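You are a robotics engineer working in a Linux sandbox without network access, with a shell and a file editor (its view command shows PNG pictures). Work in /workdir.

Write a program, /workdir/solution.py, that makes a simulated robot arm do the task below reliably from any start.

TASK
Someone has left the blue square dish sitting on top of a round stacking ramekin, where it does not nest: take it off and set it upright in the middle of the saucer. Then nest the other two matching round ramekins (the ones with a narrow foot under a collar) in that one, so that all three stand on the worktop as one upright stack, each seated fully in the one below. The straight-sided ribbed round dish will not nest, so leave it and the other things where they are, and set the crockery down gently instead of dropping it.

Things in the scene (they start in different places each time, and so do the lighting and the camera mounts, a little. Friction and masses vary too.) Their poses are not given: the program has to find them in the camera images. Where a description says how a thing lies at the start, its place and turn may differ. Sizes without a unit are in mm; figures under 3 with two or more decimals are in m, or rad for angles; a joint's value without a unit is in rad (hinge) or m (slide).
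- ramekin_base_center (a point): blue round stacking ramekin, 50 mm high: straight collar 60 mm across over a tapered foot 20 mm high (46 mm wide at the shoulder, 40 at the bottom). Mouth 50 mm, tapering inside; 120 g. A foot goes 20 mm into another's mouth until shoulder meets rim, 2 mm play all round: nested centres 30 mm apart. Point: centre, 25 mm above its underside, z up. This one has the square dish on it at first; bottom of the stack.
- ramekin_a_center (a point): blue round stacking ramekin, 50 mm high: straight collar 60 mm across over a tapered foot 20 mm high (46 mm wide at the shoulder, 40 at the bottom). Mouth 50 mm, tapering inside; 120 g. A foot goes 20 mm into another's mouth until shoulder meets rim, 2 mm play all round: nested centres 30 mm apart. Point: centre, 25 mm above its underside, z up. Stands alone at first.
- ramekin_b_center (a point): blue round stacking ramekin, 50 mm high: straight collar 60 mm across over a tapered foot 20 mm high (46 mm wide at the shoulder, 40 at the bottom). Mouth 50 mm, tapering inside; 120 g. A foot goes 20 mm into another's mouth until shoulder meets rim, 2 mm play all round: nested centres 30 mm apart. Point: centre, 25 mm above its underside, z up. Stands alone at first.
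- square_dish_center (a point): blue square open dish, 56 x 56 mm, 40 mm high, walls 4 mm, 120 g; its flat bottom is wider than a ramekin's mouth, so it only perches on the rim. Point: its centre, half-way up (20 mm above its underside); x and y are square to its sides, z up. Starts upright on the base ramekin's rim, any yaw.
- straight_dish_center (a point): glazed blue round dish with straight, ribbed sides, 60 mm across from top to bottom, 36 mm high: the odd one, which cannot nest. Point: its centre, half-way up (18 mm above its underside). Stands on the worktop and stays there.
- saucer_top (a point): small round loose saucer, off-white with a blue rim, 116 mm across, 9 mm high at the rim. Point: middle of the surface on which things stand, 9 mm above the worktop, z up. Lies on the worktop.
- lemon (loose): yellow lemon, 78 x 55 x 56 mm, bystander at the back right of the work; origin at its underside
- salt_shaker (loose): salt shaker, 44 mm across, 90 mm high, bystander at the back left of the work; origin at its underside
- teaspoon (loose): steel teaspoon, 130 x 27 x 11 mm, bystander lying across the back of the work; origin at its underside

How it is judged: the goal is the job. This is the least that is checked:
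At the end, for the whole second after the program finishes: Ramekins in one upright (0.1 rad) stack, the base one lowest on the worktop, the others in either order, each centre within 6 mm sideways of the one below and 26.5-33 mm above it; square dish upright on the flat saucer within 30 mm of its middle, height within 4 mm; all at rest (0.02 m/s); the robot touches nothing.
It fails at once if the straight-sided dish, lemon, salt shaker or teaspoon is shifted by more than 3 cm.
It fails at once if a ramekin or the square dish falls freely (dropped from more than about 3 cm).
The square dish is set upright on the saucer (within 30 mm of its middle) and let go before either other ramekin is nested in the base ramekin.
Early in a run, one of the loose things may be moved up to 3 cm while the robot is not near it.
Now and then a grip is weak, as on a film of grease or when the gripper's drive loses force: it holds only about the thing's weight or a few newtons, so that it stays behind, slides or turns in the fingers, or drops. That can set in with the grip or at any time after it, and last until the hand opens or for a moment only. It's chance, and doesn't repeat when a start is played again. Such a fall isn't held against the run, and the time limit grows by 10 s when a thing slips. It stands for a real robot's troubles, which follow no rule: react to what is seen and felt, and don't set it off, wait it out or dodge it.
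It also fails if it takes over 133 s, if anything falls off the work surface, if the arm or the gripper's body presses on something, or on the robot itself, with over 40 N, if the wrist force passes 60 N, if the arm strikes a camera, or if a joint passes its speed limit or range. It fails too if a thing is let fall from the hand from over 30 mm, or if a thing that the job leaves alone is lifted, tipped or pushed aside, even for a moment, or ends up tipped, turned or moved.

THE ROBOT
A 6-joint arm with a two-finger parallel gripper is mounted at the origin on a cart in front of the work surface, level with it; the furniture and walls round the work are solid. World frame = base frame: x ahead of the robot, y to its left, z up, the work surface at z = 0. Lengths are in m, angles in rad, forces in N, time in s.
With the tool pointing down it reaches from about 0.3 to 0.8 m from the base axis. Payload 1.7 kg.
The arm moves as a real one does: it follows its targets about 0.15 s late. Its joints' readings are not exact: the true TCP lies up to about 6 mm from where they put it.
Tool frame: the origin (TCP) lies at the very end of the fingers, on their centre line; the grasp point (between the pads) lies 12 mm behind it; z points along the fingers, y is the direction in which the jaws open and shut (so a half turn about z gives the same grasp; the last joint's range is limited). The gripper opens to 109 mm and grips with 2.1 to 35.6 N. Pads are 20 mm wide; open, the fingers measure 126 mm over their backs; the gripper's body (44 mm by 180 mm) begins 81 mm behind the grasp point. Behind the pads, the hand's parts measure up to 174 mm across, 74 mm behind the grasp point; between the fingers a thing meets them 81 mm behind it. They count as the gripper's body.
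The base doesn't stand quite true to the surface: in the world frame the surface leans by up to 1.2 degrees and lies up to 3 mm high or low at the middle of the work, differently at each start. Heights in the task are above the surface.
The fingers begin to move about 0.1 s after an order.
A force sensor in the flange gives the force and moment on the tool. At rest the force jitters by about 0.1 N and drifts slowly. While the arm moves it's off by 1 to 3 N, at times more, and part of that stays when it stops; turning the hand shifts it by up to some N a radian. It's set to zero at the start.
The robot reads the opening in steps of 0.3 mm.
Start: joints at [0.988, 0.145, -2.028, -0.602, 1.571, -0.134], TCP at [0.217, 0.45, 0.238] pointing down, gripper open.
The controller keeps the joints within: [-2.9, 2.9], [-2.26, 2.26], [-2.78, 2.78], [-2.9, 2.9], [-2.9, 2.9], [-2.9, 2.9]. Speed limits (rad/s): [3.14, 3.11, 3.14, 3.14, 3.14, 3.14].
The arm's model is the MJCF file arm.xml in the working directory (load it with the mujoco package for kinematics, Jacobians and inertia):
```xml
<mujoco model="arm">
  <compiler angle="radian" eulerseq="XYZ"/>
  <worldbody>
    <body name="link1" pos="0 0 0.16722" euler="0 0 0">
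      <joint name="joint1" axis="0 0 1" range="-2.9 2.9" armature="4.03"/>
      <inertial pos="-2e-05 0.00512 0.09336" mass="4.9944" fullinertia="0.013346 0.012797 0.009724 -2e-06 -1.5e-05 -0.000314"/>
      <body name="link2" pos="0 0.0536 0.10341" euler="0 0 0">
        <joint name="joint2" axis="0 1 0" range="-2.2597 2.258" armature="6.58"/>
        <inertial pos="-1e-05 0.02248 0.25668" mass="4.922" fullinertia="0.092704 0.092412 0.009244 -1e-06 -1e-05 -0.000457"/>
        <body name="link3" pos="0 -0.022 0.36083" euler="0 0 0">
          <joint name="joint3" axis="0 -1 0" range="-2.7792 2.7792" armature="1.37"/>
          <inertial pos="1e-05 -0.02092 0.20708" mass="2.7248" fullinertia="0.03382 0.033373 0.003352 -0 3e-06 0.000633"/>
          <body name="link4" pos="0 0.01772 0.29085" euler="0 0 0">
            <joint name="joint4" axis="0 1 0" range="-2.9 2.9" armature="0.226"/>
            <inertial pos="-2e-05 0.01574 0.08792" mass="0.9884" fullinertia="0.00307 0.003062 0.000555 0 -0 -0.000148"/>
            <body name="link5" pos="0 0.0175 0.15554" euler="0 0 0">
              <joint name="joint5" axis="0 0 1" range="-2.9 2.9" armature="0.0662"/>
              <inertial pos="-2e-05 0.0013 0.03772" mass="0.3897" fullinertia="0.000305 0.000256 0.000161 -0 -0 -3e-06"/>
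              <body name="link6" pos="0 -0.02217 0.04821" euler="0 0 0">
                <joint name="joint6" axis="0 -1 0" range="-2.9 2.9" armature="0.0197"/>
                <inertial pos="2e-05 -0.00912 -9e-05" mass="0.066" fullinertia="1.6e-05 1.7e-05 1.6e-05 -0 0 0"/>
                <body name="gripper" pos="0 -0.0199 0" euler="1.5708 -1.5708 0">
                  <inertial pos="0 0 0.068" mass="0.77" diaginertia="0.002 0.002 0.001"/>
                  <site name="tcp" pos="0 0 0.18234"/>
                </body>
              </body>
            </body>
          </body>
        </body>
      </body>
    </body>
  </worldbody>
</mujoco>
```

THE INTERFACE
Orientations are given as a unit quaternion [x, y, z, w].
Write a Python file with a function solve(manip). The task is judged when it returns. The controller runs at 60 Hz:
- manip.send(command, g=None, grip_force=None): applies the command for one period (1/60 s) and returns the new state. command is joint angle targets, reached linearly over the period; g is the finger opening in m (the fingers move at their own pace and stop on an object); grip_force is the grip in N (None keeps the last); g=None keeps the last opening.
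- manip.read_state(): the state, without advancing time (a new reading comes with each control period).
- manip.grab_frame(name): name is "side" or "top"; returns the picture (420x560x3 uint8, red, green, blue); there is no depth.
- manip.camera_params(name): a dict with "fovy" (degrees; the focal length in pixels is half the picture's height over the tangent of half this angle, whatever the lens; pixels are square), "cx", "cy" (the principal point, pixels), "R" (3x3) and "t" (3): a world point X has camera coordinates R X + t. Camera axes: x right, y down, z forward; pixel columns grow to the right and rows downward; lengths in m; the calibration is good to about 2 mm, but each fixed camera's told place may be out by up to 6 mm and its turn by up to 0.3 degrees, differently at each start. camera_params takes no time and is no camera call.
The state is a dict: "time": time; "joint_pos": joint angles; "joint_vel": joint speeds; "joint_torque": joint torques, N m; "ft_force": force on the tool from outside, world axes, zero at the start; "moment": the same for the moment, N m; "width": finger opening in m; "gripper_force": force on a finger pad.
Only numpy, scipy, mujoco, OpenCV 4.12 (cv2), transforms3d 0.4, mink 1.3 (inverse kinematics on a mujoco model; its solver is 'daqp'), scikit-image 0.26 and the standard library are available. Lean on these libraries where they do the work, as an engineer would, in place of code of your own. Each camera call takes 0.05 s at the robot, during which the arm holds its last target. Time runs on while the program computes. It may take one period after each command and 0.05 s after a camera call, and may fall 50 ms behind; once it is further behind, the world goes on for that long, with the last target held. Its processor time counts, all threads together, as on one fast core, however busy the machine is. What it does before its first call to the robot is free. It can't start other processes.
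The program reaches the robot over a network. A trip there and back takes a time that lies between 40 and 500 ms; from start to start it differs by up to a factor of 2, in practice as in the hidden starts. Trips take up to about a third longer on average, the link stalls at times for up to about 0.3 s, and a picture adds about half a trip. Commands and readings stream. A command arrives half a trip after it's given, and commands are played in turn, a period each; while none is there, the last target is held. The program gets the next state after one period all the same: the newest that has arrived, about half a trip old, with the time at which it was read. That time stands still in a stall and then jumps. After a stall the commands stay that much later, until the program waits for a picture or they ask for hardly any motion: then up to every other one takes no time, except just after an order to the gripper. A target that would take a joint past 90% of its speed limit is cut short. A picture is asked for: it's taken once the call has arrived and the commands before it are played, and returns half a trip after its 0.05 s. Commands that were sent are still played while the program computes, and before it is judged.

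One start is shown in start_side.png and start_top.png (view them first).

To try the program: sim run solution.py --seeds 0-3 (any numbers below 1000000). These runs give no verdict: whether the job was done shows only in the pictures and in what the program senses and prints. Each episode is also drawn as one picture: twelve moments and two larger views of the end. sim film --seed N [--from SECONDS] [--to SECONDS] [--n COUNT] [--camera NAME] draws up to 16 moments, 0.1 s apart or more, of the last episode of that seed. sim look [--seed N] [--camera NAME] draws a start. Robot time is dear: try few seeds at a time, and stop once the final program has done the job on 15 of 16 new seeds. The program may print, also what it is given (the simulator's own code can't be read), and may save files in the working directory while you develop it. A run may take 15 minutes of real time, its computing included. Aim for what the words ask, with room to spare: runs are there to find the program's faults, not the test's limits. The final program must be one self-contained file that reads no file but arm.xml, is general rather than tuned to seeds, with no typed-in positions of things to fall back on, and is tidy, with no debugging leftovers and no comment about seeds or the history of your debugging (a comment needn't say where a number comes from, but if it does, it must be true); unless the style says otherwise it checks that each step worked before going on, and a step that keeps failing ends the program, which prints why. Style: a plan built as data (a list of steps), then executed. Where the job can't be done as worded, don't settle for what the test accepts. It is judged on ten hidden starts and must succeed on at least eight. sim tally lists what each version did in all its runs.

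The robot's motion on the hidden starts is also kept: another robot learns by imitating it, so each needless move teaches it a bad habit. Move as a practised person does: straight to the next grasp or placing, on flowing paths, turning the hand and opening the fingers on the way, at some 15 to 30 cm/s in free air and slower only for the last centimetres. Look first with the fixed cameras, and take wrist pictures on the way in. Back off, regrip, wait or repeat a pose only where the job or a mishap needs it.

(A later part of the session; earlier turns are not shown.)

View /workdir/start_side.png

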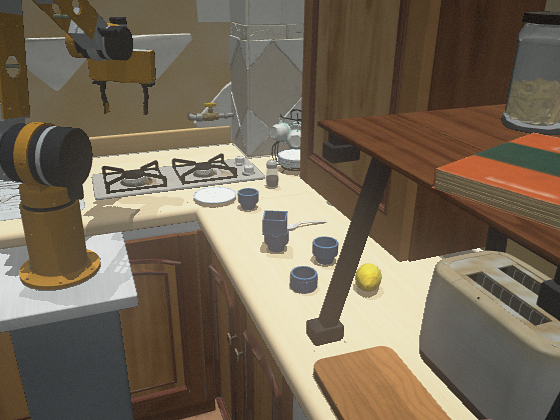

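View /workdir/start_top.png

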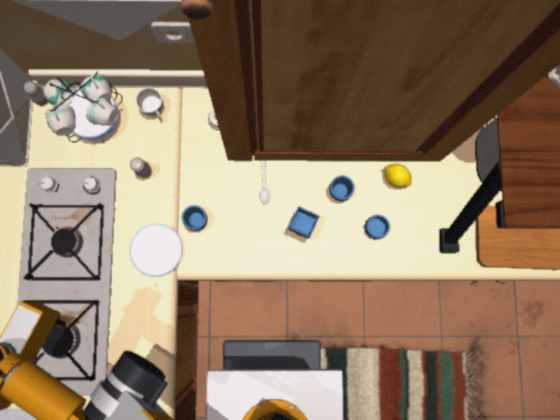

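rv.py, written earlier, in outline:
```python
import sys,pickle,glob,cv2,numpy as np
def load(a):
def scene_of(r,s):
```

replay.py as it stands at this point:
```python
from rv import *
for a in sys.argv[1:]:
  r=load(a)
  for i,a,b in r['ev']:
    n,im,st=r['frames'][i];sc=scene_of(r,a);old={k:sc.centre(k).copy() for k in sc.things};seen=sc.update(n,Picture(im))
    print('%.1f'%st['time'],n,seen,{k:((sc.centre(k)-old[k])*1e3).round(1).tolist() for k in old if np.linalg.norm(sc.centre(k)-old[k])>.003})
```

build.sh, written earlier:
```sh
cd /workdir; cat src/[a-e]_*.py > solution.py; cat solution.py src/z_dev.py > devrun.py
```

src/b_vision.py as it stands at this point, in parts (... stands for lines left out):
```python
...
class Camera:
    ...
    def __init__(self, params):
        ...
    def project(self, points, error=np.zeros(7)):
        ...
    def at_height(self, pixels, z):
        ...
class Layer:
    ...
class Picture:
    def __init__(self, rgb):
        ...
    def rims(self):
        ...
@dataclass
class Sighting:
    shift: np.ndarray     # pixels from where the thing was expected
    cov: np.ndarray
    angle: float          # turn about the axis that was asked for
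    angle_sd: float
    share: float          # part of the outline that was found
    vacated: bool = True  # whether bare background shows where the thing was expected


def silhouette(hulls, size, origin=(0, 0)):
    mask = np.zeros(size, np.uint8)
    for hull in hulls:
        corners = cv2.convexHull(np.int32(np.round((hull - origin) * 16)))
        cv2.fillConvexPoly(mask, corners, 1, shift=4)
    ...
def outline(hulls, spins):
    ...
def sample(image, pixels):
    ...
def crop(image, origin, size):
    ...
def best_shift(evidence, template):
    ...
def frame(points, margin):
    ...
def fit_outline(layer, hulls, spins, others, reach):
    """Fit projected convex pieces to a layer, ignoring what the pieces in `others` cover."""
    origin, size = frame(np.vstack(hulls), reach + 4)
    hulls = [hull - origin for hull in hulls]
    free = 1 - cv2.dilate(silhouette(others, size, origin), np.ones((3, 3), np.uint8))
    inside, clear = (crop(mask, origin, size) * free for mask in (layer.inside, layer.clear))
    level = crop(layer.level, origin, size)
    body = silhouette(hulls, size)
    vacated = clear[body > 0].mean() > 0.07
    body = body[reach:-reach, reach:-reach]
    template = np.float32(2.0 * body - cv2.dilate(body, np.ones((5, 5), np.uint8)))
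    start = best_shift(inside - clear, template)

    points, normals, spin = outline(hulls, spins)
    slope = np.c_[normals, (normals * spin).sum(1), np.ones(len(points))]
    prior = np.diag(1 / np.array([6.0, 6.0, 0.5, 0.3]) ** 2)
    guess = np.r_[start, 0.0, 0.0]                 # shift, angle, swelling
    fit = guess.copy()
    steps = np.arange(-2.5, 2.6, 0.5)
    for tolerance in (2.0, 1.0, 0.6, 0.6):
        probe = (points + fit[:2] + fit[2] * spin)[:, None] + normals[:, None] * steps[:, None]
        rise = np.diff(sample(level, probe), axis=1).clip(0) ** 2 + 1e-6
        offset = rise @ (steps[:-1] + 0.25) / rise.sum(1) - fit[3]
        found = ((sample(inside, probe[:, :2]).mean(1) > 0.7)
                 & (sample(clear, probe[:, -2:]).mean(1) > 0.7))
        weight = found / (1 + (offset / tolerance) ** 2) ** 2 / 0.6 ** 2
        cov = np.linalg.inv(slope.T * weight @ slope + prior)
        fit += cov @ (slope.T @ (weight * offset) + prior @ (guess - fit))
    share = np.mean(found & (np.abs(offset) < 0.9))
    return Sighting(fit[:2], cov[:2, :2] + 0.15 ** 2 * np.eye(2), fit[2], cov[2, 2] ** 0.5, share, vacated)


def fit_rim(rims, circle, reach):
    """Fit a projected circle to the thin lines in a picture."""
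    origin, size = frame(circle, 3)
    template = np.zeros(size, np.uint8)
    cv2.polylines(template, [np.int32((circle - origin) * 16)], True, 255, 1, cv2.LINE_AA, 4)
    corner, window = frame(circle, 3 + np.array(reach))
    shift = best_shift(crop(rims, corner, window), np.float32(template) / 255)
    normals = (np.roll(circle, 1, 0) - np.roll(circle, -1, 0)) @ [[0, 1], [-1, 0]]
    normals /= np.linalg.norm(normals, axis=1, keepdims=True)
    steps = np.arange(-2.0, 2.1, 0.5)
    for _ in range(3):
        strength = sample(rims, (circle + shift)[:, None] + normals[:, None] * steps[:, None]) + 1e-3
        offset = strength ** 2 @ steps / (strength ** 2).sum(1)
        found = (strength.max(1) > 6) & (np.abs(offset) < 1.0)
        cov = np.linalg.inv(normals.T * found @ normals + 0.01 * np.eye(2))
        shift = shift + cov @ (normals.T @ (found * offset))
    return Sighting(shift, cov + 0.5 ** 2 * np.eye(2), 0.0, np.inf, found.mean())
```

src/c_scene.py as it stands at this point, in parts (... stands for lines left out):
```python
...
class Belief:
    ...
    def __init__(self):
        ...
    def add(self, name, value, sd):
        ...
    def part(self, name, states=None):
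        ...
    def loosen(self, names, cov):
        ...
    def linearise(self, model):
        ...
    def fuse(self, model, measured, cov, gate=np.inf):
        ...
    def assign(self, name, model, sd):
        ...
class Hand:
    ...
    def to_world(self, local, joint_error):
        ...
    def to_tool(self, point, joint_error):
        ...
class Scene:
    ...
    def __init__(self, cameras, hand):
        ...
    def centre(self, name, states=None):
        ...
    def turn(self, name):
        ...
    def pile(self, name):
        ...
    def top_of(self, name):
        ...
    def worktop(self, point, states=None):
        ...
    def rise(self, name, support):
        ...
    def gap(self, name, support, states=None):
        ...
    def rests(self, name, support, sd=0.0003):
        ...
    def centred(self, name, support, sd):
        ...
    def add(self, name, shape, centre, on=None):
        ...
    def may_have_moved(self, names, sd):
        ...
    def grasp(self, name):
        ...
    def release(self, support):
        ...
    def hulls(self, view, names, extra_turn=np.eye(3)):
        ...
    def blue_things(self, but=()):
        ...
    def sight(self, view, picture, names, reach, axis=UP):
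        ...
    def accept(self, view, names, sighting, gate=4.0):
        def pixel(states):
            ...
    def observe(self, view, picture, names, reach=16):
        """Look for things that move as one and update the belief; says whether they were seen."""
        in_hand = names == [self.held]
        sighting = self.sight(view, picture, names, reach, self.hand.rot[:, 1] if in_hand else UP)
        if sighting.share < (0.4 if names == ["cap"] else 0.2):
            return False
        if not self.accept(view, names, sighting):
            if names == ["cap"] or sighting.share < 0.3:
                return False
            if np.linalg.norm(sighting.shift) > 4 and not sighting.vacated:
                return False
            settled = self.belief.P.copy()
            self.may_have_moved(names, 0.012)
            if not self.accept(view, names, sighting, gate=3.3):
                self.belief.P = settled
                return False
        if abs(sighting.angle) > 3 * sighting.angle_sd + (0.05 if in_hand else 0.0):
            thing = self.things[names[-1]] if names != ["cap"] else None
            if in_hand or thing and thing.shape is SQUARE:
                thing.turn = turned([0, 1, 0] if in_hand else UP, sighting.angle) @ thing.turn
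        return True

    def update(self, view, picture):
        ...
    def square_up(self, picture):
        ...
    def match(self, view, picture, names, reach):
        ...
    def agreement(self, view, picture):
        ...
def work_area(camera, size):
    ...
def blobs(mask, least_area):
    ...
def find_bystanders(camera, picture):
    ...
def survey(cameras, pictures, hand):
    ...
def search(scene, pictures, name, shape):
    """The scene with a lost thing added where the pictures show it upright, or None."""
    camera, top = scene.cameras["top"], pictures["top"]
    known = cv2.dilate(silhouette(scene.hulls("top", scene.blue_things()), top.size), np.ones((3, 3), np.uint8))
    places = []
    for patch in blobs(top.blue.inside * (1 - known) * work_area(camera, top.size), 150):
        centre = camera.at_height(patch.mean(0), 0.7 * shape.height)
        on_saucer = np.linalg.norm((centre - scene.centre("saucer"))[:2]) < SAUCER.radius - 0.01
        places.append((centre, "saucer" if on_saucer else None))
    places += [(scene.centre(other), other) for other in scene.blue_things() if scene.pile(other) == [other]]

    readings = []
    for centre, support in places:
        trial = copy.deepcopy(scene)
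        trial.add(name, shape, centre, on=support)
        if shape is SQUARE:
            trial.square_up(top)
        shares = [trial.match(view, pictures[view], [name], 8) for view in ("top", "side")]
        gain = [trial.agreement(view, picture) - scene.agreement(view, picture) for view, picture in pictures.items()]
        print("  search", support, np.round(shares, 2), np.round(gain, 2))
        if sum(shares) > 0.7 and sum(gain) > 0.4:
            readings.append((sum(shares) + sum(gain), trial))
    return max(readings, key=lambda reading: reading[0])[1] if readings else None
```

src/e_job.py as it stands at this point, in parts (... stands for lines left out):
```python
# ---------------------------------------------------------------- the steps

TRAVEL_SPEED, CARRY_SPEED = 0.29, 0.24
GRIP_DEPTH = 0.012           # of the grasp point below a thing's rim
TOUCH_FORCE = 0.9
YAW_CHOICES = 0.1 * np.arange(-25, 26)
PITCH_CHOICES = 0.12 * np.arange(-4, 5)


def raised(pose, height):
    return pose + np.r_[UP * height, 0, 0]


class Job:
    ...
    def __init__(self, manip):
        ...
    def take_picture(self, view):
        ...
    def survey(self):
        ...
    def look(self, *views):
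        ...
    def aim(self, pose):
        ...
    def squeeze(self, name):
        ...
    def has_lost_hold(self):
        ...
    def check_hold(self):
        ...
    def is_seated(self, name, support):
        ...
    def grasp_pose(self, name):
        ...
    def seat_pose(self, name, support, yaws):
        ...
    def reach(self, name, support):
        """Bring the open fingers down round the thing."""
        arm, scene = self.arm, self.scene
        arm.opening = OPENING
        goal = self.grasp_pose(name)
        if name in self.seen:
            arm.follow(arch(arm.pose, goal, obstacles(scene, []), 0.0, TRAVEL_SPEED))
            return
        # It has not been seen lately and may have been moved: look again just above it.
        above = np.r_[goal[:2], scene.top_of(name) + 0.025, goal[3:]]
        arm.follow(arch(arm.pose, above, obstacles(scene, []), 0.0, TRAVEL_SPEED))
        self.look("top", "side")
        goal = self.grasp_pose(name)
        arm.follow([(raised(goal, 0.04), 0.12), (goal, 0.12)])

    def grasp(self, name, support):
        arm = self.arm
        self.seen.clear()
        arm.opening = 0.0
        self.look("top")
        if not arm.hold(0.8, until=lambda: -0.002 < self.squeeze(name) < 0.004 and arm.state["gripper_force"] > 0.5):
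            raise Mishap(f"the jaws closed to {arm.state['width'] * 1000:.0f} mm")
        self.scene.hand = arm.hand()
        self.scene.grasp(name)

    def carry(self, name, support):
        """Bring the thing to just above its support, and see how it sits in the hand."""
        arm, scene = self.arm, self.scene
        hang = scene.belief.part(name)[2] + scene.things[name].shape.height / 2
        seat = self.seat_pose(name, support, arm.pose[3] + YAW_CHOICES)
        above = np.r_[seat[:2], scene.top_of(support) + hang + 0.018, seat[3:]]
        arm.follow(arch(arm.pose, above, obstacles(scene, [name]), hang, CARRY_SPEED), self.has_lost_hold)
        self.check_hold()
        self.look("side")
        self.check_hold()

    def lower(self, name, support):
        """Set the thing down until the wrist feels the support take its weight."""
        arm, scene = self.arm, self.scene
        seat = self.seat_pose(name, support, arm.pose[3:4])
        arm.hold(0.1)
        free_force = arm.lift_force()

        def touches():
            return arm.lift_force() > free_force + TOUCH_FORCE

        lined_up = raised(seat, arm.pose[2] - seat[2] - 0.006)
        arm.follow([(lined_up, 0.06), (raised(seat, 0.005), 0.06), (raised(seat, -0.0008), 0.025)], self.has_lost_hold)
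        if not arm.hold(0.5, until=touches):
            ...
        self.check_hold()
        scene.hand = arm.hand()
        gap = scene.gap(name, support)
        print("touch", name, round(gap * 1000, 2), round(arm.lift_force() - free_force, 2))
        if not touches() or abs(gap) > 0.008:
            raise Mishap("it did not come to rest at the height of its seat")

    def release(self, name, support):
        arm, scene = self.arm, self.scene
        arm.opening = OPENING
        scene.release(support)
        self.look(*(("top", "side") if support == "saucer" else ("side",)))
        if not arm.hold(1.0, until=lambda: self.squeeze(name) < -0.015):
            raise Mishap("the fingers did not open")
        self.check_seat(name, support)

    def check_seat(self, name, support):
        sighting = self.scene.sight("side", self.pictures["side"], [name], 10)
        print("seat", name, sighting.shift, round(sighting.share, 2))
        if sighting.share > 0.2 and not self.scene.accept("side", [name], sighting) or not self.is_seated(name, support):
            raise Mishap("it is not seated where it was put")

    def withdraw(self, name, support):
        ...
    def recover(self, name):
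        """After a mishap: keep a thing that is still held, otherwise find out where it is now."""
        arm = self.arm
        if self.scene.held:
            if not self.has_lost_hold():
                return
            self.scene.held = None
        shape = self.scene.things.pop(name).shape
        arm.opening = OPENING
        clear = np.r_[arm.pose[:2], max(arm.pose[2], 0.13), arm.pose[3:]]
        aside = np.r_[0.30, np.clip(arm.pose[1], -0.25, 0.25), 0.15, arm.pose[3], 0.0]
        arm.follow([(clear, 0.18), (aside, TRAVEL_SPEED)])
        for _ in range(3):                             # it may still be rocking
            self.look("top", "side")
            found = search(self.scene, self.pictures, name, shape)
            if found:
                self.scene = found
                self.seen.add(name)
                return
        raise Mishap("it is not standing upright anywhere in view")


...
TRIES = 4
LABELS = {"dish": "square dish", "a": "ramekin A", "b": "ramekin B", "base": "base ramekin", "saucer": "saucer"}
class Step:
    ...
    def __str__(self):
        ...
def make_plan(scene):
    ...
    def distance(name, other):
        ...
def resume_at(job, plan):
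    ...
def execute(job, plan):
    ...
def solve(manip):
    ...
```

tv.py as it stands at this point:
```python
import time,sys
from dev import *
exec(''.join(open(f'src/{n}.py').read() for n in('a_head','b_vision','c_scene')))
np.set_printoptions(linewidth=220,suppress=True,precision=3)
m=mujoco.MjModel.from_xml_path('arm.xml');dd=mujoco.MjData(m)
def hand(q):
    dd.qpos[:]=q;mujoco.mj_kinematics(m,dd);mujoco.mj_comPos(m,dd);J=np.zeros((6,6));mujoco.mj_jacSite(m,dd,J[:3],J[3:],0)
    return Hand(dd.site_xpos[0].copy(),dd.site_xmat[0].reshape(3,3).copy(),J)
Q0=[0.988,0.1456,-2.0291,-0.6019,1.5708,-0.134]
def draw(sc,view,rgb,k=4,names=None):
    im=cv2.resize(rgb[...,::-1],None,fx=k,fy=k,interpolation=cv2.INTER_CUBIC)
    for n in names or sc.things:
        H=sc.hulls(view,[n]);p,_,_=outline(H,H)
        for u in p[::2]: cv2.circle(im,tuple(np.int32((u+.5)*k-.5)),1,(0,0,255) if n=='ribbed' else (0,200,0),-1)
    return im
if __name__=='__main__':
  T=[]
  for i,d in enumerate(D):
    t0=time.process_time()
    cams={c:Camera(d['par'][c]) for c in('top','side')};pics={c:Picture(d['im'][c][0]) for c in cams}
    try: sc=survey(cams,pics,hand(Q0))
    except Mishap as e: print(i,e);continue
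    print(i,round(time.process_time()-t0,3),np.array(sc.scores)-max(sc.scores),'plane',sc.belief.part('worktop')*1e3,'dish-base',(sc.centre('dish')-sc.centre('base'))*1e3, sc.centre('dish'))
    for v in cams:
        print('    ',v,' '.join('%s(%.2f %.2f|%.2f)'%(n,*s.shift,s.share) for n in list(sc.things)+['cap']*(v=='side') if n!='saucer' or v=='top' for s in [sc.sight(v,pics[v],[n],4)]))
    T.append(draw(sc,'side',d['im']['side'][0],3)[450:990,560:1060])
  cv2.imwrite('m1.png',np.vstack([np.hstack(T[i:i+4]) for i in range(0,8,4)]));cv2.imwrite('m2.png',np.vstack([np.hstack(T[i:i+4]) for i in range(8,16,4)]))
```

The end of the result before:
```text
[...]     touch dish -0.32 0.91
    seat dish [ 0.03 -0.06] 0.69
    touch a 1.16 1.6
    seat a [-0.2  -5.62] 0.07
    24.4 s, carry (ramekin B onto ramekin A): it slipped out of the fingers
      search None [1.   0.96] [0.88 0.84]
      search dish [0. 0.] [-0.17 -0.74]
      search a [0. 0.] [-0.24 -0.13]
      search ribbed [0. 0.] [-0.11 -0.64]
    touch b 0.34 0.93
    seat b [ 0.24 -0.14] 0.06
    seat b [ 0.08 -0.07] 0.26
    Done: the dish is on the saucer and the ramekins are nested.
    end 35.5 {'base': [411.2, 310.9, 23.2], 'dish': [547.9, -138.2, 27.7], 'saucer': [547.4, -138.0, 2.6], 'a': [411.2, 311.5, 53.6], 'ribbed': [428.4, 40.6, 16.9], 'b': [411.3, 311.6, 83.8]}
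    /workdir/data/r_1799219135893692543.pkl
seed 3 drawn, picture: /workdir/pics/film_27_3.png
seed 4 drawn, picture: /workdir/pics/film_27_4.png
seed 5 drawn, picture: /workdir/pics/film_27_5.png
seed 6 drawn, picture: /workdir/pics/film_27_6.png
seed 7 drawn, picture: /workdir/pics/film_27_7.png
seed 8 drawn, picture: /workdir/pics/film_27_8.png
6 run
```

```bash
cd /workdir; python - <<'E'
from rv import *
r=load('8929036690976');T=[];U=[]
for i,a,b in r['ev']:
    n,im,st=r['frames'][i]
    if n=='side' and 17<st['time']<29:
        sc=scene_of(r,a);p=Picture(im);u,v=np.int32(sc.hulls(n,['base'])[0].mean(0))
        T.append(draw(sc,n,im,7)[(v-50)*7:(v+35)*7,(u-28)*7:(u+28)*7]);l=p.blue
        U.append(cv2.resize(np.uint8(np.dstack([l.inside*255,l.clear*150,l.clear*150]))[v-50:v+35,u-28:u+28],None,fx=7,fy=7,interpolation=0))
cv2.imwrite('m1.png',np.vstack([np.hstack(T),np.hstack(U)]))
E
python rv.py 9135893692543 log 22 25 3;python rv.py 8929036690976 log 18.4 20.6 3
```

View /workdir/m1.png

```text
22.03 [533.44 134.12  25.5 ] [507.92 166.05  76.94] [-1.53  3.7  -0.03] [-0.02 -0.02 -0.06] 0.088 88.0 0.0
22.07 [533.44 134.12  23.44] [512.44 159.53  74.28] [-1.01  3.45 -0.43] [-0.03 -0.03 -0.05] 0.088 88.0 0.0
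22.13 [533.44 134.12  22.45] [520.07 148.54  68.37] [-1.99  3.67 -0.3 ] [-0.05 -0.02 -0.06] 0.088 88.0 0.0
22.18 [533.44 134.12  22.13] [523.63 143.38  64.14] [-2.    3.18  0.14] [-0.03 -0.03 -0.06] 0.088 88.0 0.0
22.20 [533.44 134.12  22.08] [525.29 140.96  61.39] [-1.88  2.73  0.65] [-0.06 -0.04 -0.05] 0.088 88.0 0.0
22.28 [533.44 134.12  22.08] [528.47 136.12  51.14] [-1.86  3.33  0.38] [-0.03 -0.02 -0.05] 0.0 88.0 0.0
22.32 [533.44 134.12  22.08] [529.02 135.1   45.64] [-1.33  3.65  0.23] [-0.03 -0.02 -0.07] 0.0 88.0 0.0
22.38 [533.44 134.12  22.08] [529.11 134.51  38.06] [-1.97  3.49  0.11] [-0.01 -0.   -0.07] 0.0 88.0 0.0
22.97 [533.44 134.12  22.08] [533.62 134.21  22.87] [-3.25  3.9   2.32] [-0.02  0.13 -0.04] 0.0 58.2 15.0
23.03 [533.44 134.12  22.13] [533.77 134.21  22.86] [-3.41  3.76  3.22] [-0.03  0.18 -0.05] 0.0 58.2 15.0
23.08 [533.44 134.12  22.48] [533.84 134.2   22.83] [-2.49  3.9   1.28] [-0.03 -0.01 -0.03] 0.0 58.2 15.0
23.13 [533.44 134.12  23.65] [533.74 134.16  22.61] [-2.1   3.86  0.64] [-0.03 -0.01 -0.02] 0.0 57.9 4.1
23.19 [533.44 134.12  26.15] [533.62 134.13  22.33] [-2.36  4.38  0.25] [ 0.07  0.02 -0.01] 0.0 56.4 2.9
23.23 [533.42 134.15  30.34] [533.56 134.1   22.2 ] [-2.18  4.01  0.33] [-0.02 -0.03 -0.07] 0.0 56.2 3.3
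23.28 [533.2  134.46  36.18] [533.54 134.09  22.13] [-2.02  3.89  0.64] [-0.03 -0.   -0.04] 0.0 56.2 3.3
23.32 [532.47 135.52  43.23] [533.53 134.09  22.12] [-2.37  3.85  0.5 ] [-0.04 -0.   -0.05] 0.0 56.2 3.3
23.38 [530.89 137.83  50.81] [533.53 134.09  22.12] [-2.14  3.94  0.43] [-0.04 -0.   -0.06] 0.0 56.2 3.3
23.43 [528.2  141.76  58.26] [533.53 134.09  22.12] [-2.2   3.83  0.45] [-0.05 -0.01 -0.05] 0.0 56.2 3.3
23.47 [524.34 147.38  65.18] [533.53 134.09  22.12] [-2.19  3.94  0.56] [-0.04 -0.01 -0.06] 0.0 56.2 3.3
23.53 [519.5  154.46  71.57] [533.53 134.09  22.12] [-2.29  3.93  0.36] [-0.04 -0.01 -0.05] 0.0 56.2 3.3
23.57 [513.97 162.52  77.59] [533.53 134.09  22.13] [-2.16  3.99 -0.02] [-0.04 -0.04 -0.04] 0.0 56.2 3.3
23.63 [508.12 171.07  83.44] [533.57 134.09  23.18] [-2.42  3.49 -1.14] [-0.06 -0.03 -0.05] 0.0 56.2 3.3
23.65 [502.19 179.73  89.24] [533.44 134.07  23.75] [-2.08  3.8  -1.05] [-0.09 -0.01 -0.05] 0.0 56.2 3.3
23.73 [496.25 188.4   95.05] [533.34 134.06  29.53] [-2.35  3.84 -1.57] [-0.07  0.01 -0.05] 0.0 56.2 3.3
23.77 [490.32 197.07 100.85] [534.15 134.19  36.43] [-1.34  4.19 -0.98] [ 0.03 -0.02 -0.05] 0.0 56.2 3.3
23.82 [484.38 205.74 106.62] [534.53 134.62  43.08] [-0.62  2.41 -0.98] [-0.16 -0.07 -0.04] 0.0 56.2 3.3
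23.88 [478.41 214.46 112.16] [533.46 137.04  52.48] [-1.73  2.73 -0.9 ] [-0.03 -0.03 -0.07] 0.0 53.6 0.0
23.93 [472.36 223.3  117.15] [531.08 141.04  60.22] [-1.67  2.86 -0.7 ] [-0.04 -0.02 -0.03] 0.0 38.0 0.0
23.98 [466.26 232.21 121.26] [526.77 147.82  68.55] [-1.89  2.94 -0.16] [-0.03 -0.   -0.04] 0.0 19.5 0.0
24.02 [460.34 240.85 124.26] [523.69 152.51  72.94] [-1.93  2.61 -0.01] [-0.03 -0.   -0.04] 0.0 10.1 0.0
24.08 [455.01 248.64 126.14] [516.96 162.71  81.02] [-2.53  2.67  0.13] [-0.02  0.   -0.04] 0.0 2.5 0.0
24.12 [450.67 255.   127.09] [512.44 169.37  85.64] [-2.03  2.81  0.24] [-0.01  0.01 -0.05] 0.0 1.0 0.0
24.18 [447.55 259.55 127.42] [505.75 179.07  91.99] [-2.41  3.09 -0.14] [-0.02 -0.01 -0.04] 0.0 0.5 0.0
24.23 [445.68 262.29 127.48] [499.89 187.65  97.58] [-1.55  4.27 -0.63] [-0.01  0.01 -0.05] 0.0 0.5 0.0
24.27 [444.8  263.58 127.48] [495.01 194.92 102.37] [-1.7   3.4  -0.08] [-0.   -0.   -0.05] 0.0 0.5 0.0
24.33 [444.53 263.97 127.48] [488.2 205.2 109.1] [-2.3   3.37 -0.06] [-0.    0.01 -0.05] 0.0 0.5 0.0
24.38 [444.5  264.02 127.48] [482.37 214.12 114.65] [-2.8   3.69 -0.07] [-0.01  0.01 -0.04] 0.0 0.5 0.0
24.43 [444.49 264.02 127.49] [476.54 223.09 119.66] [-1.75  3.81 -0.2 ] [-0.    0.01 -0.05] 0.088 0.5 0.0
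24.48 [444.3 264.  127.6] [470.76 231.95 123.82] [-1.78  3.84  0.44] [ 0.01  0.01 -0.05] 0.088 0.5 0.0
24.52 [443.33 263.91 127.96] [466.13 238.98 126.47] [-1.79  3.9   0.56] [ 0.01  0.03 -0.05] 0.088 0.5 0.0
24.57 [440.74 263.65 128.7 ] [461.84 245.38 128.34] [-2.23  4.23 -0.13] [ 0.02  0.02 -0.04] 0.088 0.5 0.0
24.63 [435.76 263.17 129.86] [455.83 253.67 129.66] [-2.18  4.55 -0.06] [ 0.04  0.02 -0.05] 0.088 0.5 0.0
24.67 [427.99 262.41 131.43] [453.18 256.73 129.55] [-1.71  3.96 -0.6 ] [ 0.05  0.03 -0.05] 0.088 0.5 0.0
24.70 [417.54 261.39 133.29] [450.92 259.05 129.16] [-2.31  4.05 -0.56] [ 0.04  0.02 -0.06] 0.088 0.5 0.0
24.77 [405.01 260.17 135.3 ] [447.56 262.   128.1 ] [-2.65  3.58 -0.08] [ 0.02  0.02 -0.05] 0.088 0.5 0.0
24.83 [391.24 258.84 137.33] [446.36 262.86 127.61] [-2.02  3.91  0.43] [ 0.    0.   -0.06] 0.088 1.0 0.0
24.89 [377.01 257.45 139.32] [445.74 263.12 127.32] [-1.51  3.67 -0.3 ] [ 0.01 -0.01 -0.03] 0.088 6.8 0.0
24.94 [362.72 256.07 141.3 ] [445.1  263.15 127.28] [-1.59  3.79  0.09] [ 0.01  0.   -0.05] 0.088 13.7 0.0
24.98 [348.57 254.69 143.26] [444.04 263.07 127.4 ] [-0.88  4.13  0.18] [ 0.   -0.03 -0.04] 0.088 20.0 0.0
18.48 [480.   297.12  97.99] [480.23 296.56  98.34] [ 1.6  -1.95 -0.89] [-0.07 -0.05  0.08] 0.0 57.7 15.0
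18.52 [480.   297.12  97.99] [480.2  296.65  98.29] [ 1.8  -1.54 -0.68] [-0.08 -0.05  0.06] 0.0 57.7 15.0
18.57 [480.01 297.12  97.99] [480.15 296.76  98.21] [ 1.57 -1.85 -0.78] [-0.06 -0.03  0.07] 0.0 57.7 15.0
18.64 [480.03 297.18  97.97] [480.09 296.88  98.13] [ 1.56 -1.8  -0.72] [-0.08 -0.04  0.06] 0.0 57.7 15.0
18.68 [480.11 297.44  97.88] [480.06 296.93  98.09] [ 1.7  -2.   -0.54] [-0.05 -0.06  0.06] 0.0 57.7 15.0
18.74 [480.3  298.04  97.67] [480.06 296.94  98.05] [ 1.61 -2.12 -0.75] [-0.08 -0.05  0.06] 0.0 57.7 15.0
18.79 [480.64 299.13  97.29] [480.05 296.98  98.03] [ 1.66 -1.94 -0.73] [-0.06 -0.05  0.06] 0.0 57.7 15.0
18.82 [481.15 300.75  96.72] [480.04 297.    98.02] [ 1.5  -1.7  -0.76] [-0.07 -0.04  0.08] 0.0 57.7 15.0
18.89 [481.82 302.86  95.98] [480.03 297.03  98.01] [ 1.45 -1.91 -0.84] [-0.06 -0.04  0.08] 0.0 57.7 15.0
18.93 [482.59 305.29  95.09] [480.03 297.04  98.01] [ 1.55 -2.14 -0.97] [-0.06 -0.04  0.07] 0.0 57.7 15.0
18.97 [483.37 307.77  94.03] [480.03 297.05  98.01] [ 1.56 -1.81 -0.84] [-0.08 -0.05  0.08] 0.0 57.7 15.0
19.02 [484.07 310.    92.72] [480.02 297.06  98.  ] [ 1.67 -2.11 -0.92] [-0.08 -0.04  0.06] 0.0 57.7 15.0
19.07 [484.64 311.78  91.07] [480.03 297.07  98.  ] [ 1.65 -1.99 -0.71] [-0.06 -0.05  0.09] 0.0 57.7 15.0
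19.13 [485.04 313.04  89.02] [480.06 297.16  97.98] [ 1.66 -1.97 -0.69] [-0.07 -0.03  0.07] 0.0 57.7 15.0
19.18 [485.27 313.79  86.59] [480.15 297.39  97.94] [ 1.49 -1.82 -0.67] [-0.09 -0.03  0.08] 0.0 57.7 15.0
19.24 [485.38 314.13  83.85] [480.4  298.04  97.79] [ 1.71 -2.19 -0.91] [-0.09 -0.05  0.07] 0.0 57.7 15.0
19.29 [485.41 314.24  80.93] [480.77 299.04  97.52] [ 1.43 -1.78 -0.74] [-0.09 -0.03  0.07] 0.0 57.7 15.0
19.34 [485.42 314.25  77.94] [481.28 300.52  97.05] [ 1.69 -2.04 -0.87] [-0.09 -0.04  0.07] 0.0 57.7 15.0
19.37 [485.42 314.25  74.97] [481.57 301.43  96.74] [ 1.5  -2.17 -0.84] [-0.09 -0.03  0.08] 0.0 57.7 15.0
19.42 [485.42 314.25  72.1 ] [482.22 303.49  95.95] [ 1.97 -2.16 -0.24] [-0.08 -0.04  0.08] 0.0 57.7 15.0
19.49 [485.42 314.25  69.45] [483.19 306.8   94.45] [ 1.6  -1.84 -0.73] [-0.07 -0.04  0.06] 0.0 57.7 15.0
19.53 [485.42 314.25  67.09] [483.72 308.61  93.43] [ 1.5  -1.8  -0.67] [-0.05 -0.04  0.06] 0.0 57.7 15.0
19.59 [485.42 314.25  65.08] [484.1  310.73  91.39] [ 2.01 -1.83 -0.16] [-0.06 -0.06  0.08] 0.0 57.7 15.0
19.64 [485.42 314.25  63.43] [483.91 311.9   88.88] [ 1.74 -1.3  -0.33] [-0.05 -0.06  0.06] 0.0 57.7 15.0
19.69 [485.42 314.25  62.13] [483.48 312.53  85.89] [ 1.43 -1.39 -0.5 ] [-0.05 -0.03  0.08] 0.0 57.7 15.0
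19.73 [485.42 314.25  61.14] [483.67 313.04  83.8 ] [ 1.84 -1.72 -0.31] [-0.05 -0.05  0.07] 0.0 57.7 15.0
19.78 [485.42 314.25  60.43] [484.13 313.5   81.37] [ 2.07 -1.5  -0.7 ] [-0.05 -0.04  0.07] 0.0 57.7 15.0
19.83 [485.42 314.25  59.97] [485.59 314.46  80.22] [-0.34 -0.74 13.75] [0.26 0.47 0.08] 0.0 57.7 15.0
19.89 [485.42 314.25  59.73] [487.86 315.78  79.81] [-0.92  0.29 19.68] [0.42 0.56 0.05] 0.0 57.7 15.0
19.93 [485.42 314.25  59.63] [489.23 316.74  79.42] [-0.73  1.21 23.62] [0.72 0.57 0.05] 0.0 57.7 15.0
19.99 [485.42 314.25  59.61] [490.66 317.56  78.19] [ 3.69  0.63 16.05] [ 0.4  -0.43  0.07] 0.0 57.7 15.0
20.03 [485.42 314.25  59.61] [489.34 316.74  74.28] [ 1.93 -0.36 -0.13] [ 0.01 -0.01  0.07] 0.0 57.7 15.0
20.08 [485.42 314.25  59.62] [487.62 315.79  69.38] [ 1.47 -1.35 -1.04] [-0.09 -0.01  0.07] 0.0 57.7 15.0
20.13 [485.42 314.25  59.83] [486.59 315.29  65.74] [ 1.83 -0.89 -0.73] [-0.01 -0.    0.08] 0.0 57.7 15.0
20.15 [485.42 314.25  60.67] [486.39 315.19  64.83] [ 1.75 -0.73 -0.48] [-0.04 -0.03  0.07] 0.0 57.7 15.0
20.15 [485.42 314.25  62.67] [486.39 315.19  64.83] [ 1.75 -0.73 -0.48] [-0.04 -0.03  0.07] 0.0 57.7 15.0
20.15 [485.42 314.25  66.29] [486.39 315.19  64.83] [ 1.75 -0.73 -0.48] [-0.04 -0.03  0.07] 0.0 57.7 15.0
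20.33 [485.42 314.25  71.63] [485.7  314.84  60.66] [ 1.51 -1.48  0.1 ] [-0.03 -0.05  0.06] 0.0 57.7 15.0
20.39 [485.41 314.25  78.29] [485.84 314.91  60.55] [ 1.16 -1.49  1.32] [-0.05  0.01  0.08] 0.0 57.7 15.0
20.44 [485.41 314.25  85.23] [485.91 314.95  60.54] [ 1.39 -1.5   1.67] [-0.05  0.02  0.07] 0.0 57.7 15.0
20.49 [485.42 314.24  91.29] [485.9  314.95  60.53] [ 1.3  -1.39  2.1 ] [-0.04 -0.01  0.07] 0.0 57.7 15.0
20.54 [485.42 314.24  95.62] [485.89 314.94  60.53] [ 1.37 -1.64  2.12] [-0.02 -0.04  0.06] 0.0 57.7 15.0
20.58 [485.43 314.23  98.02] [485.88 314.93  60.52] [ 1.62 -1.31  2.32] [-0.01 -0.07  0.07] 0.0 57.7 15.0
```

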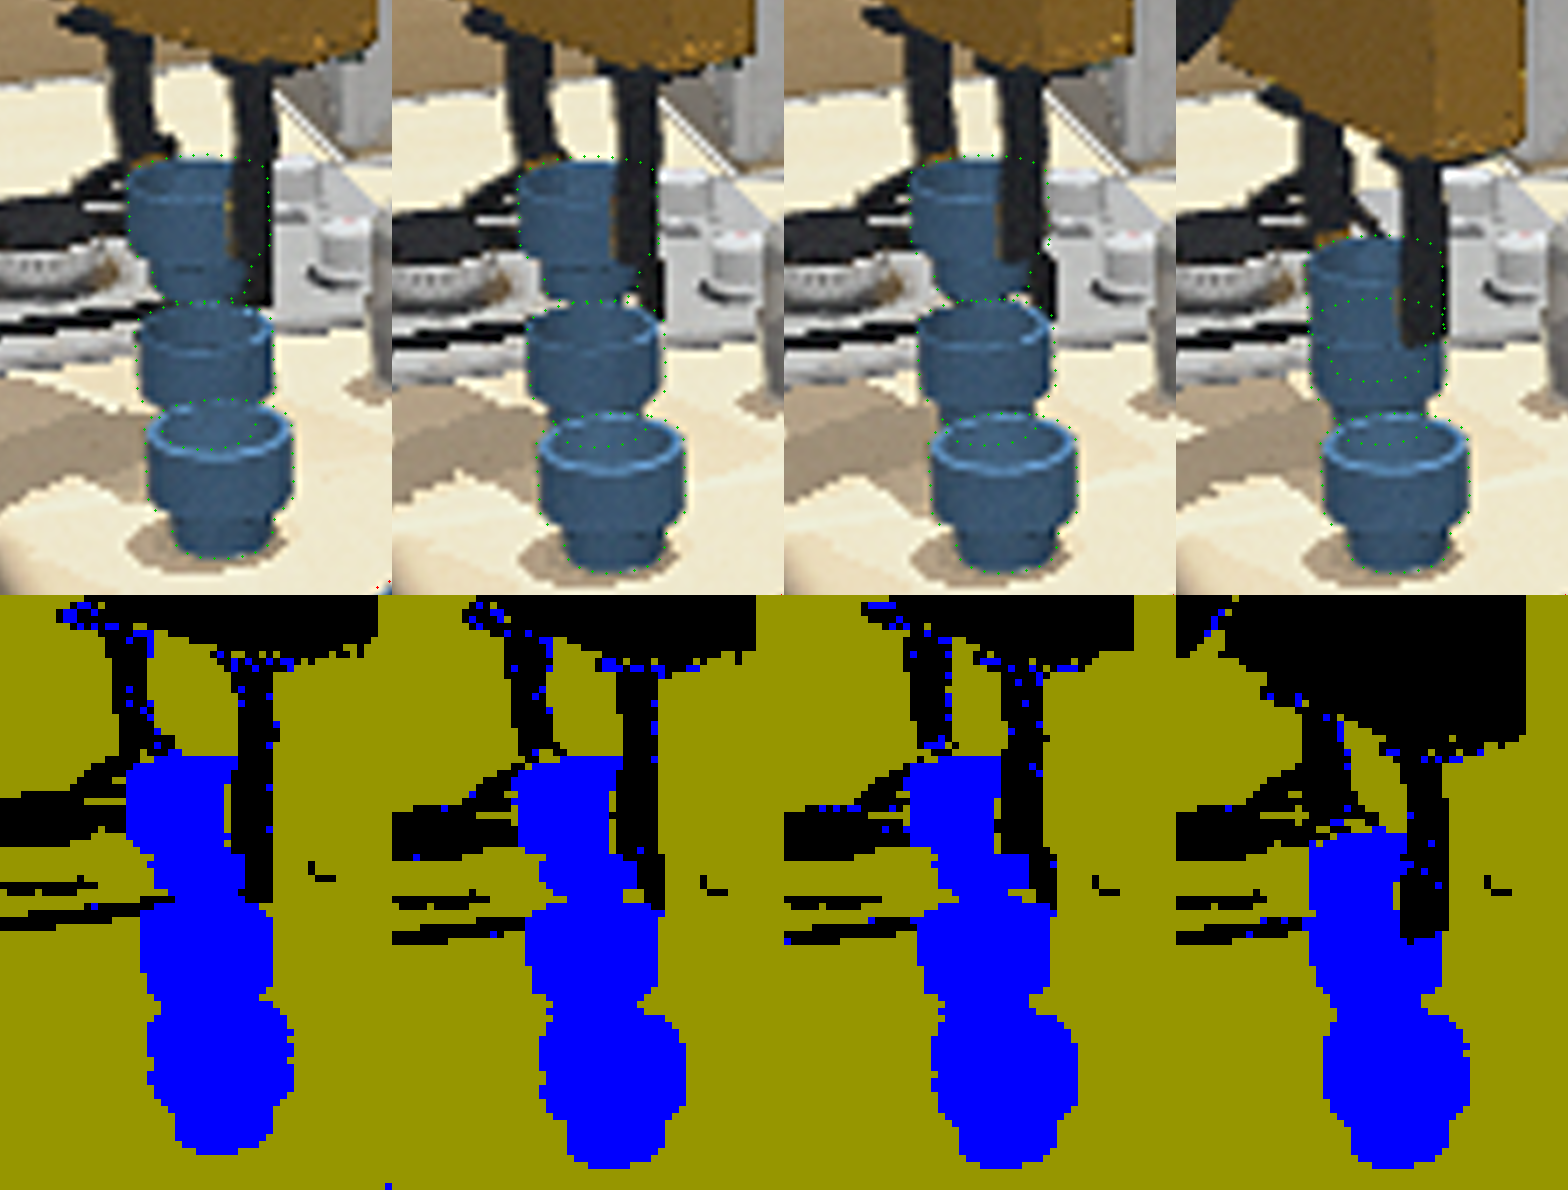

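```bash
cd /workdir; cat > ed.py <<'E'
def sub(f,*pairs):
    s=open(f).read()
    for a,b in pairs:
        if isinstance(a,tuple):
            i=s.index(a[0]);j=s.index(a[1],i);s=s[:i]+b+s[j:]
        else:
            assert a in s,a
            s=s.replace(a,b)
    open(f,'w').write(s)
E
python - <<'E'
from ed import sub
sub('src/b_vision.py',
("    vacated: bool = True  # whether bare background shows where the thing was expected\n","    elsewhere: bool       # whether the picture clearly speaks against the expected place\n"),
(("    body = silhouette(hulls, size)\n","def fit_rim"),'''    body = silhouette(hulls, size)
    template = np.float32(2.0 * body - cv2.dilate(body, np.ones((5, 5), np.uint8)))
    start = best_shift(inside - clear, template[reach:-reach, reach:-reach])

    points, normals, spin = outline(hulls, spins)
    slope = np.c_[normals, (normals * spin).sum(1), np.ones(len(points))]
    prior = np.diag(1 / np.array([6.0, 6.0, 0.5, 0.3]) ** 2)
    steps = np.arange(-2.5, 2.6, 0.5)

    def edges(fit):
        """Where an edge was found, how far out, and the share that agrees; fit = shift, angle, swelling."""
        probe = (points + fit[:2] + fit[2] * spin)[:, None] + normals[:, None] * steps[:, None]
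        rise = np.diff(sample(level, probe), axis=1).clip(0) ** 2 + 1e-6
        offset = rise @ (steps[:-1] + 0.25) / rise.sum(1) - fit[3]
        found = (sample(inside, probe[:, :2]).mean(1) > 0.7) & (sample(clear, probe[:, -2:]).mean(1) > 0.7)
        return found, offset, np.mean(found & (np.abs(offset) < 0.9))

    def refine(guess):
        fit = guess.copy()
        for tolerance in (2.0, 1.0, 0.6, 0.6):
            found, offset, share = edges(fit)
            weight = found / (1 + (offset / tolerance) ** 2) ** 2 / 0.6 ** 2
            cov = np.linalg.inv(slope.T * weight @ slope + prior)
            fit += cov @ (slope.T @ (weight * offset) + prior @ (guess - fit))
        return fit, cov, share

    fit, cov, share = refine(np.zeros(4))
    if start.any():
        far = refine(np.r_[start, 0.0, 0.0])
        if far[2] > share + 0.05:
            fit, cov, share = far
    vacated = clear[body > 0].mean() > 0.07
    elsewhere = share > edges(np.zeros(4))[2] + 0.15 and (vacated or np.linalg.norm(fit[:2]) < 4)
    return Sighting(fit[:2], cov[:2, :2] + 0.15 ** 2 * np.eye(2), fit[2], cov[2, 2] ** 0.5, share, elsewhere)


'''),
("np.inf, found.mean())","np.inf, found.mean(), found.mean() > 0.4)"))
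sub('src/c_scene.py',
(('''            if names == ["cap"] or sighting.share < 0.3''',"            settled ="),'''            if names == ["cap"] or sighting.share < 0.3 or not sighting.elsewhere:
                return False
'''),
("        if sum(shares) > 0.7 and sum(gain) > 0.4:","        if sum(shares) > 0.5 and sum(gain) > 0.4 and (shape is not SQUARE or shares[0] > 0.25):"))
sub('src/e_job.py',
(("    def grasp(self","    def carry"),'''    def grasp(self, name, support):
        arm = self.arm

        def fits():
            return -0.002 < self.squeeze(name) < 0.005

        def is_firm():
            return fits() and arm.state["gripper_force"] > 0.6 * GRIP_FORCE

        self.seen.clear()
        arm.opening = 0.0
        self.look("top")
        if not arm.hold(0.6, until=is_firm) and fits():
            print(f"The grip on the {LABELS[name]} feels weak: gripping again.")
            arm.opening = OPENING
            arm.hold(0.3)
            arm.opening = 0.0
            arm.hold(0.7)
            arm.hold(0.8, until=is_firm)
        if not is_firm():
            raise Mishap(f"no firm grip, with the jaws {arm.state['width'] * 1000:.0f} mm apart")
        self.scene.hand = arm.hand()
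        self.scene.grasp(name)

'''),
(("        def touches():","    def release"),'''        def pushes(force=TOUCH_FORCE):
            return arm.lift_force() > free_force + force

        def gap():
            scene.hand = arm.hand()
            return scene.gap(name, support)

        def is_down():
            if pushes(JAM_FORCE) and gap() > SEAT_TOLERANCE:
                raise Mishap("it met something above its seat")
            self.check_hold()
            return pushes() and gap() < SEAT_TOLERANCE

        lined_up = raised(seat, arm.pose[2] - seat[2] - 0.006)
        arm.follow([(lined_up, 0.06), (raised(seat, 0.005), 0.06), (raised(seat, -0.0006), 0.025)],
                   stop=lambda: pushes(JAM_FORCE) or self.has_lost_hold())
        if not (arm.hold(0.5, until=is_down) or arm.follow([(raised(seat, -0.007), 0.003)], stop=is_down)):
            raise Mishap("there was no support under it")
        print("touch", name, round(gap() * 1000, 2), round(arm.lift_force() - free_force, 2))

'''),
("        arm.opening = OPENING\n        scene.release(support)","        arm.opening = OPENING\n        scene.hand = arm.hand()\n        scene.release(support)"),
("TOUCH_FORCE = 0.9\n","TOUCH_FORCE, JAM_FORCE = 0.9, 4.0\nSEAT_TOLERANCE = 0.007       # a contact higher than this above the seat is something else\n"),
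("""        if sighting.share > 0.2 and not self.scene.accept("side", [name], sighting) or not self.is_seated(name, support):
""","""        displaced = sighting.share > 0.2 and not self.scene.accept("side", [name], sighting) and sighting.elsewhere
        if displaced or not self.is_seated(name, support):
"""),
(("        clear = np.r_[arm.pose[:2]","\n\n# ------"),'''        clear = np.r_[arm.pose[:2], max(arm.pose[2], 0.11), arm.pose[3:]]
        aside = np.r_[0.30, np.clip(arm.pose[1], -0.25, 0.25), 0.15, arm.pose[3], 0.0]
        for viewpoint in (clear, aside, aside):        # the arm may hide it, and it may still be rocking
            arm.follow([(viewpoint, 0.2)])
            self.look("top", "side")
            found = search(self.scene, self.pictures, name, shape)
            if found:
                self.scene = found
                self.seen.add(name)
                return
        raise Mishap(f"the {LABELS[name]} is not standing upright anywhere in view")
'''))
s=open('src/e_job.py').read();l=[x for x in s.split('\n') if x.startswith('LABELS')][0]+'\n'
s=s.replace(l,'').replace("PITCH_CHOICES = 0.12 * np.arange(-4, 5)\n","PITCH_CHOICES = 0.12 * np.arange(-4, 5)\n"+l);open('src/e_job.py','w').write(s)
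sub('tv.py',("np.array(sc.scores)-max(sc.scores),","'yaw %.2f'%np.arctan2(*sc.turn('dish')[1::-1,0]),sc.centre('ribbed'),"))
E
sh build.sh; python tv.py | grep -v side| cut -c1-150; python replay.py 8929036690976 | head -12
```

```text
0 0.404 yaw 0.97 [ 0.49  -0.139  0.017] plane [ -0.411 -10.599   1.01 ] dish-base [ 0.537 -2.04  45.03 ] [ 0.406 -0.272  0.07 ]
     top base(0.00 0.00|0.00) dish(0.03 -0.01|0.30) saucer(0.01 -0.02|1.00) a(0.02 0.01|1.00) b(-0.01 -0.11|1.00) ribbed(-0.13 0.14|0.80)
1 0.388 yaw 0.69 [ 0.52  -0.094  0.017] plane [ 0.171 -6.349 10.326] dish-base [-0.119 -0.137 44.992] [0.582 0.103 0.071]
     top base(0.00 0.00|0.00) dish(0.74 0.01|0.19) saucer(0.01 0.01|1.00) a(-0.00 0.02|1.00) b(0.05 -0.04|1.00) ribbed(-0.02 -0.06|0.96)
2 0.36 yaw 0.12 [0.45  0.311 0.022] plane [ 0.482  0.204 10.387] dish-base [-0.386 -1.015 44.952] [ 0.548 -0.102  0.069]
     top base(0.00 0.00|0.00) dish(0.45 0.45|0.17) saucer(-0.00 0.01|1.00) a(0.02 0.00|1.00) b(-0.02 -0.04|1.00) ribbed(0.00 -0.02|0.65)
3 0.373 yaw 1.15 [0.493 0.121 0.018] plane [-0.356 -3.176  3.085] dish-base [-0.15  -0.01  44.998] [ 0.476 -0.037  0.07 ]
     top base(0.00 0.00|0.00) dish(0.75 0.54|0.11) saucer(0.00 0.00|1.00) a(0.03 -0.02|0.99) b(0.02 -0.07|1.00) ribbed(-0.04 0.09|0.93)
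4 0.344 yaw 0.57 [ 0.488 -0.264  0.018] plane [ 0.317 -7.294  0.176] dish-base [ 1.85   0.396 45.006] [ 0.516 -0.085  0.07 ]
     top base(0.00 0.00|0.00) dish(-0.06 -0.16|0.24) saucer(0.00 -0.01|1.00) a(-0.01 -0.07|1.00) b(0.05 -0.04|1.00) ribbed(-0.03 0.17|0.89)
5 0.361 yaw 1.02 [0.518 0.181 0.022] plane [ 0.274 -0.039 19.785] dish-base [-0.394  0.46  45.021] [0.39  0.292 0.076]
     top base(0.00 0.00|0.00) dish(1.38 -0.09|0.19) saucer(0.00 -0.01|0.90) a(-0.05 0.10|1.00) b(0.02 -0.09|1.00) ribbed(0.07 0.04|0.83)
6 0.33 yaw 1.07 [0.493 0.026 0.019] plane [1.011 0.109 2.797] dish-base [-0.334  0.061 45.002] [0.477 0.298 0.072]
     top base(0.00 0.00|0.00) dish(0.00 0.03|0.25) saucer(-0.01 -0.00|1.00) a(-0.02 0.06|1.00) b(0.03 -0.08|1.00) ribbed(0.01 0.00|1.00)
7 0.371 yaw 1.34 [0.476 0.307 0.023] plane [ 0.323 -1.524 14.035] dish-base [-1.29   2.173 45.104] [ 0.435 -0.252  0.067]
     top base(0.00 0.00|0.00) dish(-0.16 0.12|0.15) saucer(-0.00 0.01|1.00) a(0.01 -0.06|1.00) b(-0.07 -0.05|1.00) ribbed(0.08 0.07|0.70)
8 0.336 yaw 1.04 [0.429 0.038 0.019] plane [ -0.097 -11.991  -2.222] dish-base [ 2.226 -0.132 45.063] [0.413 0.305 0.07 ]
     top base(0.00 0.00|0.00) dish(0.10 -0.22|0.26) saucer(0.01 0.02|0.73) a(0.02 0.00|1.00) b(-0.08 0.03|1.00) ribbed(-0.01 0.08|1.00)
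9 0.33 yaw 1.04 [0.516 0.171 0.018] plane [ 0.107 -5.101  0.837] dish-base [-1.123  0.864 45.018] [ 0.434 -0.248  0.07 ]
     top base(0.00 0.00|0.00) dish(0.27 0.79|0.19) saucer(0.00 0.01|1.00) a(0.02 0.02|1.00) b(-0.02 -0.02|1.00) ribbed(0.00 -0.05|0.90)
10 0.333 yaw -0.08 [0.402 0.325 0.024] plane [  0.676 -16.006  11.067] dish-base [ 0.753 -0.012 45.008] [0.438 0.049 0.072]
     top base(0.00 0.00|0.00) dish(-0.48 -1.20|0.15) saucer(-0.01 -0.01|1.00) a(-0.06 -0.08|1.00) b(0.03 0.06|0.99) ribbed(0.14 0.02|0.61)
11 0.337 yaw 0.17 [0.547 0.139 0.018] plane [ 0.462  2.26  -2.967] dish-base [-0.772  0.055 44.993] [ 0.453 -0.086  0.071]
     top base(0.00 0.00|0.00) dish(0.00 0.39|0.12) saucer(0.00 -0.01|1.00) a(0.01 -0.10|1.00) b(-0.03 0.07|1.00) ribbed(-0.01 0.07|0.71)
12 0.362 yaw 0.23 [ 0.507 -0.128  0.019] plane [ 0.061  2.494 -4.419] dish-base [ 1.875 -0.677 45.004] [ 0.456 -0.263  0.071]
     top base(0.00 0.00|0.00) dish(0.10 0.51|0.25) saucer(0.00 0.01|1.00) a(-0.02 0.00|1.00) b(0.03 -0.08|1.00) ribbed(-0.01 0.05|0.98)
13 0.322 yaw 0.05 [ 0.449 -0.016  0.019] plane [  0.26  -10.823   4.71 ] dish-base [ 1.118 -0.025 45.014] [0.415 0.288 0.072]
     top base(0.00 0.00|0.00) dish(1.99 0.00|0.12) saucer(-0.00 0.00|1.00) a(-0.01 -0.02|1.00) b(-0.05 0.02|1.00) ribbed(0.06 -0.02|1.00)
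14 0.347 yaw 0.69 [0.52  0.16  0.017] plane [-0.451 -2.664 -4.262] dish-base [-0.207  0.128 45.001] [0.483 0.005 0.07 ]
     top base(0.00 0.00|0.00) dish(-0.13 0.41|0.18) saucer(0.01 0.00|1.00) a(0.03 -0.09|1.00) b(0.00 0.00|0.98) ribbed(-0.06 0.09|0.92)
15 0.345 yaw 0.51 [0.543 0.142 0.019] plane [-0.583  5.9   12.618] dish-base [ 1.75  -1.482 44.964] [ 0.438 -0.225  0.066]
     top base(0.00 0.00|0.00) dish(-0.16 0.03|0.22) saucer(0.01 -0.00|1.00) a(0.01 0.02|1.00) b(-0.03 -0.05|1.00) ribbed(0.00 0.02|1.00)
3.5 top {'a', 'base', 'saucer', 'dish', 'b', 'ribbed'} {}
4.1 side {'a', 'base', 'saucer', 'dish', 'b', 'ribbed'} {}
5.8 top {'a', 'base', 'saucer', 'dish', 'b', 'ribbed'} {'b': [-17.8, -9.6, 0.0]}
9.8 side {'dish', 'ribbed', 'a', 'saucer'} {}
11.9 top {'a', 'base', 'saucer', 'dish', 'b', 'ribbed'} {}
12.6 side {'dish', 'ribbed', 'a', 'saucer'} {}
15.2 top {'a', 'base', 'saucer', 'dish', 'ribbed'} {}
18.4 side {'a', 'base', 'saucer', 'dish', 'b', 'ribbed'} {}
21.6 side {'a', 'base', 'saucer', 'dish', 'b', 'ribbed'} {}
24.6 side {'a', 'base', 'saucer', 'dish', 'b', 'ribbed'} {}
27.1 side {'a', 'base', 'saucer', 'dish', 'b', 'ribbed'} {}
29.4 top {'base', 'saucer', 'dish', 'b', 'ribbed'} {}
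<string>:125: RuntimeWarning: divide by zero encountered in divide
```

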